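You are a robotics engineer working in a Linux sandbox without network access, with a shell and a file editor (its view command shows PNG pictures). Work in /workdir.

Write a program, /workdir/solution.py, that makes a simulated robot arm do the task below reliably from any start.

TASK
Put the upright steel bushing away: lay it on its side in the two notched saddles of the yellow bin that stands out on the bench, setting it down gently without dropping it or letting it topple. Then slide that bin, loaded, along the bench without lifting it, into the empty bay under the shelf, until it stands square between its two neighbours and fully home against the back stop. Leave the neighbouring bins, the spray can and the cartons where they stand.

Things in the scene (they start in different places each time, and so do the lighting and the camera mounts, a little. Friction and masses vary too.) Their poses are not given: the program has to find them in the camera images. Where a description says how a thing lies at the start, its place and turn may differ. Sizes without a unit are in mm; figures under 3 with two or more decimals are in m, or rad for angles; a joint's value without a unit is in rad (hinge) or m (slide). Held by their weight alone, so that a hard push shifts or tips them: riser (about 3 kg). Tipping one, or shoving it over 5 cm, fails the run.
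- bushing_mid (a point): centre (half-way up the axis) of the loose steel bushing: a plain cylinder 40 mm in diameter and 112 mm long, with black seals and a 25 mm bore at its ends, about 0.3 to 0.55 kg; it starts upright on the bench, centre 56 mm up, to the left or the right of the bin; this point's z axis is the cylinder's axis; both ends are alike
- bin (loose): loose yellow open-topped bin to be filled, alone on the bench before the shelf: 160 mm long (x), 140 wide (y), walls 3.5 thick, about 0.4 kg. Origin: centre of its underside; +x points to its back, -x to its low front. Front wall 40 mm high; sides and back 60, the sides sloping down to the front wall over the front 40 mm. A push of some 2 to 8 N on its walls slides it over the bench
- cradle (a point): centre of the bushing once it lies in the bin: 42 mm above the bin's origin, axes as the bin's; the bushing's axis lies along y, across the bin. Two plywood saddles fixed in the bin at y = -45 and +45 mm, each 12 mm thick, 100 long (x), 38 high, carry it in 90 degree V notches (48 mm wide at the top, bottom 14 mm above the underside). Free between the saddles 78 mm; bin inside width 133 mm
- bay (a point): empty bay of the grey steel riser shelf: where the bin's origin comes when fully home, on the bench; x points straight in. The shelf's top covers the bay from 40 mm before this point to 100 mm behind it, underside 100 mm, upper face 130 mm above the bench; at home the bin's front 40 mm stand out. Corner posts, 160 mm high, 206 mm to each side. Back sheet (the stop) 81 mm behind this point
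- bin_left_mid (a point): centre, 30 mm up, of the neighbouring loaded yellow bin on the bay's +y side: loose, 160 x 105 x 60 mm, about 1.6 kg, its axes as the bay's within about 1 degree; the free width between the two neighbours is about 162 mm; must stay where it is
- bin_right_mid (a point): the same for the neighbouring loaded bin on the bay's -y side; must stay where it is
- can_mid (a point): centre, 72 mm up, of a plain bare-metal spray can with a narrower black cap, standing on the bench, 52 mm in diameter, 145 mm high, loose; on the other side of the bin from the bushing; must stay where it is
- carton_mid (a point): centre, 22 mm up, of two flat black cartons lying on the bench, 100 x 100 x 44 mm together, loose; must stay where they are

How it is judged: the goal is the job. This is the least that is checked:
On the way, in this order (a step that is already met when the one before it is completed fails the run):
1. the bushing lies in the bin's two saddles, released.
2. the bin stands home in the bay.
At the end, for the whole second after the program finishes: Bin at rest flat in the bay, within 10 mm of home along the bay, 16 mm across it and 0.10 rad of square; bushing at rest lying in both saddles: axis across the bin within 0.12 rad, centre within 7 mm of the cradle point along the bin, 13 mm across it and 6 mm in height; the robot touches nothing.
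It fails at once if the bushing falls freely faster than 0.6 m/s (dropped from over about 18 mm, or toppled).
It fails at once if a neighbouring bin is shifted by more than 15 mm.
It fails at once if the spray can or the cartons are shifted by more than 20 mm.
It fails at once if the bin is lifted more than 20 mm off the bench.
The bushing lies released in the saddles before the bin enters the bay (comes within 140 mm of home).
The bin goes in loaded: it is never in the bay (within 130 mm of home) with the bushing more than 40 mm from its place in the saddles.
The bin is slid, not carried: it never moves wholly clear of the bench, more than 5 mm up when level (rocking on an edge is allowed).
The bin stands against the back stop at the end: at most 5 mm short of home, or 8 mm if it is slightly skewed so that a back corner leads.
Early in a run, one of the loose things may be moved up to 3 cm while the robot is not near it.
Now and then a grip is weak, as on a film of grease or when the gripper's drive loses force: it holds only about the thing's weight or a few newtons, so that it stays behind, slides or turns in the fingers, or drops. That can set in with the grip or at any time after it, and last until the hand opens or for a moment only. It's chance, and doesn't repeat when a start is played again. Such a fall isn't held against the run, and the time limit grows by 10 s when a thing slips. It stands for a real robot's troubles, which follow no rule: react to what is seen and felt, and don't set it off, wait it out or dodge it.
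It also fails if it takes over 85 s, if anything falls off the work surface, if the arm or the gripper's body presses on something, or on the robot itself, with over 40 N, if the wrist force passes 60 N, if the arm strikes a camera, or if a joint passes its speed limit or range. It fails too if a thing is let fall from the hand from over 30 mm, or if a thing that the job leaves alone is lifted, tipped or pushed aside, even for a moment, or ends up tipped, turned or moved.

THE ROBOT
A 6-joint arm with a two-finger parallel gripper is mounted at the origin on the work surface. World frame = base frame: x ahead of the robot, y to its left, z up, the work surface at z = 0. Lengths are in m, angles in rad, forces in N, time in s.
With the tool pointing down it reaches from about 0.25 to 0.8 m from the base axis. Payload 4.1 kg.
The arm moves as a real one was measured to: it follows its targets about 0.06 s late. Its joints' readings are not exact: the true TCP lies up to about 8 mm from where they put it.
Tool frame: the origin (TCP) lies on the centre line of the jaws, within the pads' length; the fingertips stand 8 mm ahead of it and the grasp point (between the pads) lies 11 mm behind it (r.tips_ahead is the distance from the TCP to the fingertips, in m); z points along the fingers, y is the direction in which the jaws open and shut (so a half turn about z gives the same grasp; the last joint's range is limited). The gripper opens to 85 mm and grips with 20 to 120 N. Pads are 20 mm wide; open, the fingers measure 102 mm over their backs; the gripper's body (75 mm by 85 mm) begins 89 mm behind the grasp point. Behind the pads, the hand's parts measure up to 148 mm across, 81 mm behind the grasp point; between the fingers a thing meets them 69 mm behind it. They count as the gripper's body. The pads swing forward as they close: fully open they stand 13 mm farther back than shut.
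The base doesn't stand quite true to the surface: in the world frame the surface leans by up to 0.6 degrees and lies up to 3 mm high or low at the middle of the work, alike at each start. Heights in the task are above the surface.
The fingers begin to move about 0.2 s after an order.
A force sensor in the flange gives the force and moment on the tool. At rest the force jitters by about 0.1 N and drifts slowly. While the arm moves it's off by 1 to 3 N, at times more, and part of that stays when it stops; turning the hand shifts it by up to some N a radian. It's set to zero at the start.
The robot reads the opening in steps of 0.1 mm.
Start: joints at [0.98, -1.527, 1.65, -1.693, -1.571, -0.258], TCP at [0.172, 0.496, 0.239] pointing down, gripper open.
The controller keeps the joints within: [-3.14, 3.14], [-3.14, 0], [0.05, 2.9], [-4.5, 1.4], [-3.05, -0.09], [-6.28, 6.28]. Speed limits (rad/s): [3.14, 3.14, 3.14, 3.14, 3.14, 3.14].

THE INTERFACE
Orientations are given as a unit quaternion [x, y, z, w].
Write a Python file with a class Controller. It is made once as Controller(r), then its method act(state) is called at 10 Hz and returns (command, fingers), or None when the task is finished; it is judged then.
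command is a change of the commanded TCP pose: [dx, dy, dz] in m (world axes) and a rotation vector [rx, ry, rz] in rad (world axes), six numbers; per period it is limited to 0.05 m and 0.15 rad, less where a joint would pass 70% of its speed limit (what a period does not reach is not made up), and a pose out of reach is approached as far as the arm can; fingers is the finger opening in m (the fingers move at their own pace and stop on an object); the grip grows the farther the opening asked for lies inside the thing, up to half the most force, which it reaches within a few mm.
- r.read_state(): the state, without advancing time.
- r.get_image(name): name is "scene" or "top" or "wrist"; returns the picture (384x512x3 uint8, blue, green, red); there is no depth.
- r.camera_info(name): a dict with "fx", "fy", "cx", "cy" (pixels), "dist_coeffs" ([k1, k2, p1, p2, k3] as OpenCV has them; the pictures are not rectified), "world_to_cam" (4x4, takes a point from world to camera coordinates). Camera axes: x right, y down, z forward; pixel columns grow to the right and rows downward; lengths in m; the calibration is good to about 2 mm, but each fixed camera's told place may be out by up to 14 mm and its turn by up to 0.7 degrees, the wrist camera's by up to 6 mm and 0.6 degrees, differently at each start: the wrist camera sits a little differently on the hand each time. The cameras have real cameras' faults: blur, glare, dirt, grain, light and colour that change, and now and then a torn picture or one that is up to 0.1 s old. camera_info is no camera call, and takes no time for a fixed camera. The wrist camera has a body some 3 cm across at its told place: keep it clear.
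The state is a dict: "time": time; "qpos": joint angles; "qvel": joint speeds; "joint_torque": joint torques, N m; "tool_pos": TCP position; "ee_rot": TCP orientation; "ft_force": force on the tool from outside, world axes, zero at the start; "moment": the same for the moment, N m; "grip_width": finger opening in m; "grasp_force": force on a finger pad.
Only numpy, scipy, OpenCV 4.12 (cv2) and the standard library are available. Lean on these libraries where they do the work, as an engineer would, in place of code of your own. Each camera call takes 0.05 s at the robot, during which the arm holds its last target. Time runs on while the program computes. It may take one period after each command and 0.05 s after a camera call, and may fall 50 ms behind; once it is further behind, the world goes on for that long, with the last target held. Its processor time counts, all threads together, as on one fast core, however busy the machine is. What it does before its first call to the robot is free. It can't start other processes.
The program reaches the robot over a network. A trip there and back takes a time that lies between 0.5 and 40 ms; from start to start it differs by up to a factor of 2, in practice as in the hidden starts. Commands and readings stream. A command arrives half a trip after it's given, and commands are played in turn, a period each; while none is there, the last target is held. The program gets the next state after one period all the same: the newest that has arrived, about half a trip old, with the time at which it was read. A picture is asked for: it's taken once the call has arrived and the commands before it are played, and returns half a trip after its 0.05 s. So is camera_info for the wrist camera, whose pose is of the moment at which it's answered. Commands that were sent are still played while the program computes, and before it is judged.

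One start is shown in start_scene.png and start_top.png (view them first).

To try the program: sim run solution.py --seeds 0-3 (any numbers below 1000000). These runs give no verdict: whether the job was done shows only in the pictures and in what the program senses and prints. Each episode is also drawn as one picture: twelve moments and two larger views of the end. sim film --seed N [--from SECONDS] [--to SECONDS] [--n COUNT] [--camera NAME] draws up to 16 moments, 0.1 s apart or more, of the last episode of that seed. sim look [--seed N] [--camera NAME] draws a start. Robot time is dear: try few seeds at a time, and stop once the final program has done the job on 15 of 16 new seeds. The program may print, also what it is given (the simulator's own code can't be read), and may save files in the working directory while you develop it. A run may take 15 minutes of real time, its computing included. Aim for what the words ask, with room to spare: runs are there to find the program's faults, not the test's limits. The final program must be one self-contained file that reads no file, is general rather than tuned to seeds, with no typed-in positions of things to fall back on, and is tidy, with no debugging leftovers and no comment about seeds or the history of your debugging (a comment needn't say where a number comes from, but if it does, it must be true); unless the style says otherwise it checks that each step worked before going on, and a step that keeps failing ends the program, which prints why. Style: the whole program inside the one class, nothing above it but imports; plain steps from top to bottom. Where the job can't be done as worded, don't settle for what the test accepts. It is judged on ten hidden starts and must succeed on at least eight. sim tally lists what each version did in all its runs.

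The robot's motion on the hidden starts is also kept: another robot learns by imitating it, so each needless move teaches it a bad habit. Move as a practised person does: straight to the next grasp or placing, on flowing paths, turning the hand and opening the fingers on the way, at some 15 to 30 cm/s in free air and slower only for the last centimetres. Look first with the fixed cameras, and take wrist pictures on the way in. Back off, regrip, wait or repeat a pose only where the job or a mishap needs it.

View /workdir/start_scene.png

View /workdir/start_top.png

```bash
cd /workdir; ls -la; sim --help; sim run --help; sim look --help; sim film --help; nproc; python3 -c "import cv2,scipy,numpy;print(cv2.__version__,scipy.__version__,numpy.__version__)"; pip list 2>/dev/null
```

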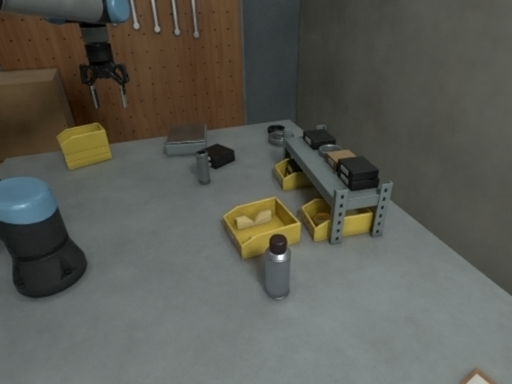

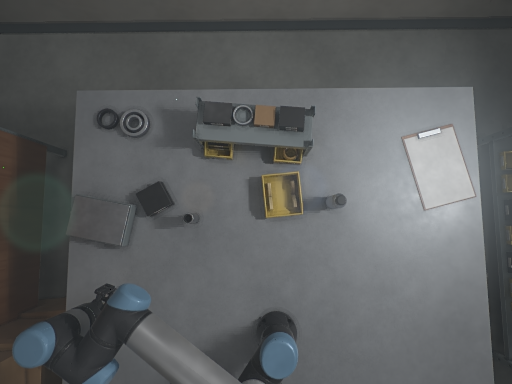

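```text
total 372
drwxr-xr-x  3 agent agent   4096 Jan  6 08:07 .
drwxr-xr-x 23 root  root    4096 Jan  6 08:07 ..
drwxr-xr-x  2 agent agent   4096 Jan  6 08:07 pics
-rw-r--r--  1 agent agent 195585 Jan  1  1970 start_scene.png
-rw-r--r--  1 agent agent 168708 Jan  1  1970 start_top.png
usage: sim [-h] {run,look,film,tally} ...

positional arguments:
  {run,look,film,tally}

options:
  -h, --help            show this help message and exit
usage: sim run [-h] [--seeds SEEDS] [--film] program

positional arguments:
  program

options:
  -h, --help     show this help message and exit
  --seeds SEEDS
  --film
usage: sim look [-h] [--seed SEED] [--camera CAMERA]

options:
  -h, --help       show this help message and exit
  --seed SEED
  --camera CAMERA
usage: sim film [-h] [--seed SEED] [--from START] [--to STOP] [--n N]
                [--camera CAMERA]

options:
  -h, --help       show this help message and exit
  --seed SEED
  --from START
  --to STOP
  --n N
  --camera CAMERA
4
4.12.0 1.16.1 2.3.5
```

```bash
cd /workdir; for s in 0 1 2; do for c in scene top wrist; do sim look --seed $s --camera $c; done; done; ls -la pics; sim tally
```

```text
picture: /workdir/pics/look_1.png
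picture: /workdir/pics/look_2.png
picture: /workdir/pics/look_3.png
picture: /workdir/pics/look_4.png
picture: /workdir/pics/look_5.png
picture: /workdir/pics/look_6.png
picture: /workdir/pics/look_7.png
picture: /workdir/pics/look_8.png
picture: /workdir/pics/look_9.png
total 2104
drwxr-xr-x 2 agent agent   4096 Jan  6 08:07 .
drwxr-xr-x 3 agent agent   4096 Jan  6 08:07 ..
-rw-r--r-- 1 agent agent 268012 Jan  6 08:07 look_1.png
-rw-r--r-- 1 agent agent 193762 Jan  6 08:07 look_2.png
-rw-r--r-- 1 agent agent 241331 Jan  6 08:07 look_3.png
-rw-r--r-- 1 agent agent 193066 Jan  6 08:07 look_4.png
-rw-r--r-- 1 agent agent 221137 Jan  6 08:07 look_5.png
-rw-r--r-- 1 agent agent 228800 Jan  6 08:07 look_6.png
-rw-r--r-- 1 agent agent 199654 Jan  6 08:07 look_7.png
-rw-r--r-- 1 agent agent 380365 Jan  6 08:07 look_8.png
-rw-r--r-- 1 agent agent 205100 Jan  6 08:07 look_9.png
no runs yet
```

```bash
cd /workdir; python3 -c "
import cv2,numpy as np
im=[cv2.imread(f'pics/look_{i}.png') for i in range(1,10)]
print([i.shape for i in im])
cv2.imwrite('m.png',np.vstack([np.hstack(im[i*3:i*3+3]) for i in range(3)]))"
```

View /workdir/m.png

```text
[(384, 512, 3), (384, 512, 3), (384, 512, 3), (384, 512, 3), (384, 512, 3), (384, 512, 3), (384, 512, 3), (384, 512, 3), (384, 512, 3)]
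```

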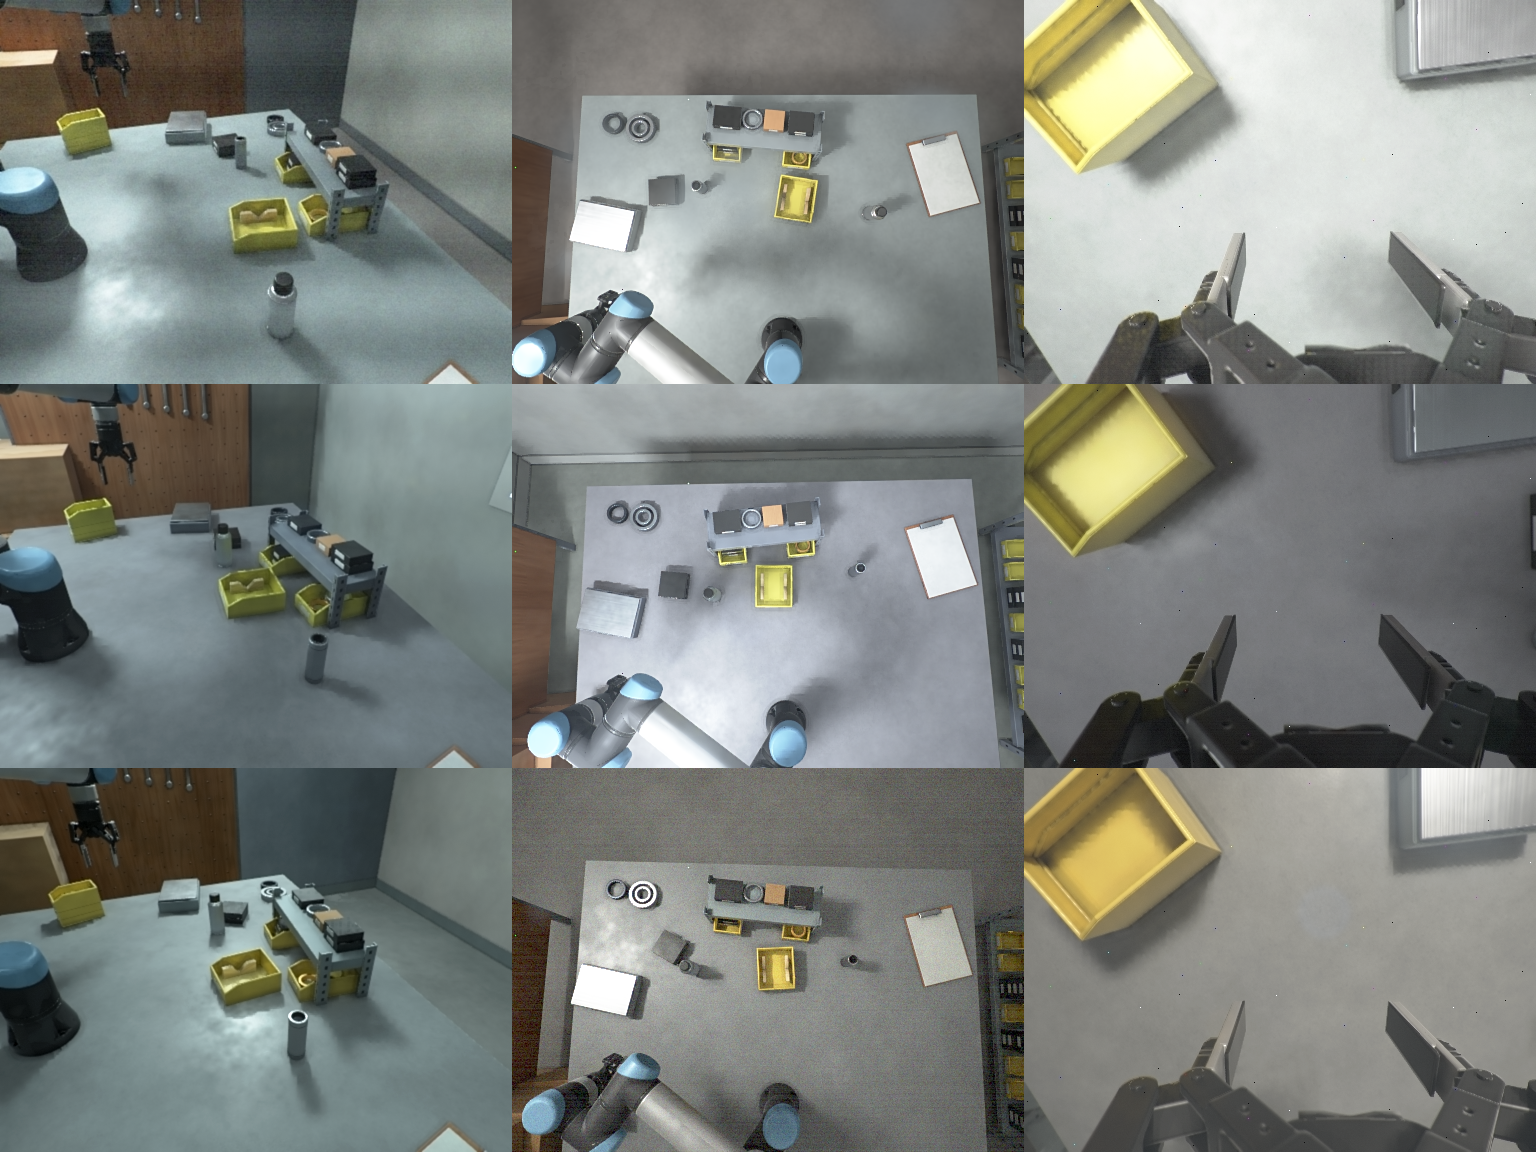

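```bash
cd /workdir; mkdir -p data; cat > grab.py <<'E'
import numpy as np, pickle, time, os
class Controller:
    def __init__(s,r):
        s.r=r
    def act(s,st):
        r=s.r
        d={'state':st,'tips':r.tips_ahead}
        for c in ['scene','top','wrist']:
            d[c]=[r.get_image(c) for _ in range(3 if c!='wrist' else 1)]; d[c+'_i']=r.camera_info(c)
        n=len([f for f in os.listdir('/workdir/data') if f.startswith('g')])
        pickle.dump(d,open(f'/workdir/data/g{time.time_ns()}.pkl','wb'))
        np.set_printoptions(precision=4,suppress=True)
        print({k:v for k,v in d.items() if k not in ('scene','top','wrist')}, dir(r))
        return None
E
time sim run grab.py --seeds 0-1; ls data
```

```text
seed 0: ran (1.72 s)
  peaks (forces smoothed over 0.04 s; joint_speed as a share of its limit): {'wrist_N': 0.03, 'joint_speed': 0.0}
  printed:
    {'state': {'time': 0.0, 'qpos': array([ 0.9799, -1.5271,  1.6496, -1.6932, -1.5708, -0.2581]), 'qvel': array([ 0.0014, -0.001 , -0.0031, -0.0009, -0.0027, -0.0002]), 'joint_torque': array([  0.1259, -25.3599, -22.8868,  -2.4853,   0.0019,   0.0014]), 'tool_pos': array([0.1715, 0.4962, 0.2392]), 'ee_rot': array([ 0.8145,  0.5802, -0.    ,  0.    ]), 'ft_force': array([0., 0., 0.]), 'moment': array([-0.    , -0.0006,  0.0003]), 'grasp_force': 0.0, 'grip_width': 0.08539999999999999}, 'tips': 0.008, 'scene_i': {'fx': 341.1413333333333, 'fy': 341.1413333333333, 'cx': 255.5, 'cy': 191.5, 'dist_coeffs': array([-0.05,  0.06,  0.  ,  0.  ,  0.  ]), 'world_to_cam': array([[ 0.9524, -0.3047, -0.0053, -0.4958],
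           [-0.1706, -0.5189, -0.8376,  0.1774],
           [ 0.2525,  0.7987, -0.5462,  0.8459],
           [ 0.    ,  0.    ,  0.    ,  1.    ]])}, 'top_i': {'fx': 309.76, 'fy': 309.76, 'cx': 258.7, 'cy': 190.85999999999999, 'dist_coeffs': array([0., 0., 0., 0., 0.]), 'world_to_cam': array([[-0.013 , -0.9999, -0.0054,  0.0458],
           [-0.9942,  0.0135, -0.1067,  0.5559],
           [ 0.1067,  0.004 , -0.9943,  1.1584],
           [ 0.    ,  0.    ,  0.    ,  1.    ]])}, 'wrist_i': {'fx': 314.144, 'fy': 313.36, 'cx': 256.62800000000004, 'cy': 194.548, 'dist_coeffs': array([-0.052 ,  0.057 ,  0.0002,  0.0005, -0.0183]), 'world_to_cam': array([[ 0.945 , -0.3272, -0.    ,  0.0212],
           [-0.3174, -0.9165,  0.2434,  0.4766],
           [-0.0796, -0.23  , -0.9699,  0.5527],
           [ 0.    ,  0.    ,  0.    ,  1.    ]])}} ['IKError', '__class__', '__delattr__', '__dict__', '__dir__', '__doc__', '__eq__', '__format__', '__ge__', '__getattribute__', '__getstate__', '__gt__', '__hash__', '__init__', '__init_subclass__', '__le__', '__lt__', '__module__', '__ne__', '__new__', '__reduce__', '__reduce_ex__', '__repr__', '__setattr__', '__sizeof__', '__str__', '__subclasshook__', '__weakref__', 'camera_info', 'get_image', 'read_state', 'tips_ahead']
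seed 1: ran (1.74 s)
  peaks (forces smoothed over 0.04 s; joint_speed as a share of its limit): {'wrist_N': 0.03, 'joint_speed': 0.0}
  printed:
    {'state': {'time': 0.0, 'qpos': array([ 0.9799, -1.5271,  1.6496, -1.6932, -1.5708, -0.2581]), 'qvel': array([-0.0008,  0.0005, -0.0026,  0.0003,  0.0033,  0.0026]), 'joint_torque': array([  0.1267, -25.3646, -22.885 ,  -2.4848,   0.006 ,   0.0033]), 'tool_pos': array([0.1715, 0.4962, 0.2392]), 'ee_rot': array([ 0.8145,  0.5802, -0.    ,  0.    ]), 'ft_force': array([0., 0., 0.]), 'moment': array([0.0066, 0.0044, 0.0025]), 'grasp_force': 0.0, 'grip_width': 0.08539999999999999}, 'tips': 0.008, 'scene_i': {'fx': 341.1413333333333, 'fy': 341.1413333333333, 'cx': 255.5, 'cy': 191.5, 'dist_coeffs': array([-0.05,  0.06,  0.  ,  0.  ,  0.  ]), 'world_to_cam': array([[ 0.9603, -0.279 ,  0.0081, -0.4983],
           [-0.1344, -0.4875, -0.8627,  0.1571],
           [ 0.2446,  0.8273, -0.5056,  0.8352],
           [ 0.    ,  0.    ,  0.    ,  1.    ]])}, 'top_i': {'fx': 309.76, 'fy': 309.76, 'cx': 258.7, 'cy': 190.85999999999999, 'dist_coeffs': array([0., 0., 0., 0., 0.]), 'world_to_cam': array([[-0.0197, -0.9997, -0.0151,  0.0736],
           [-0.993 ,  0.0214, -0.1165,  0.5412],
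           [ 0.1168,  0.0127, -0.9931,  1.1699],
           [ 0.    ,  0.    ,  0.    ,  1.    ]])}, 'wrist_i': {'fx': 314.144, 'fy': 313.36, 'cx': 256.62800000000004, 'cy': 194.548, 'dist_coeffs': array([-0.052 ,  0.057 ,  0.0002,  0.0005, -0.0183]), 'world_to_cam': array([[ 0.945 , -0.3272, -0.    ,  0.0212],
           [-0.3174, -0.9165,  0.2434,  0.4766],
           [-0.0796, -0.23  , -0.9699,  0.5527],
           [ 0.    ,  0.    ,  0.    ,  1.    ]])}} ['IKError', '__class__', '__delattr__', '__dict__', '__dir__', '__doc__', '__eq__', '__format__', '__ge__', '__getattribute__', '__getstate__', '__gt__', '__hash__', '__init__', '__init_subclass__', '__le__', '__lt__', '__module__', '__ne__', '__new__', '__reduce__', '__reduce_ex__', '__repr__', '__setattr__', '__sizeof__', '__str__', '__subclasshook__', '__weakref__', 'camera_info', 'get_image', 'read_state', 'tips_ahead']
2 run
g1799222890628265031.pkl
g1799222890686311797.pkl

real	0m5.016s
user	0m0.044s
sys	0m0.004s
```

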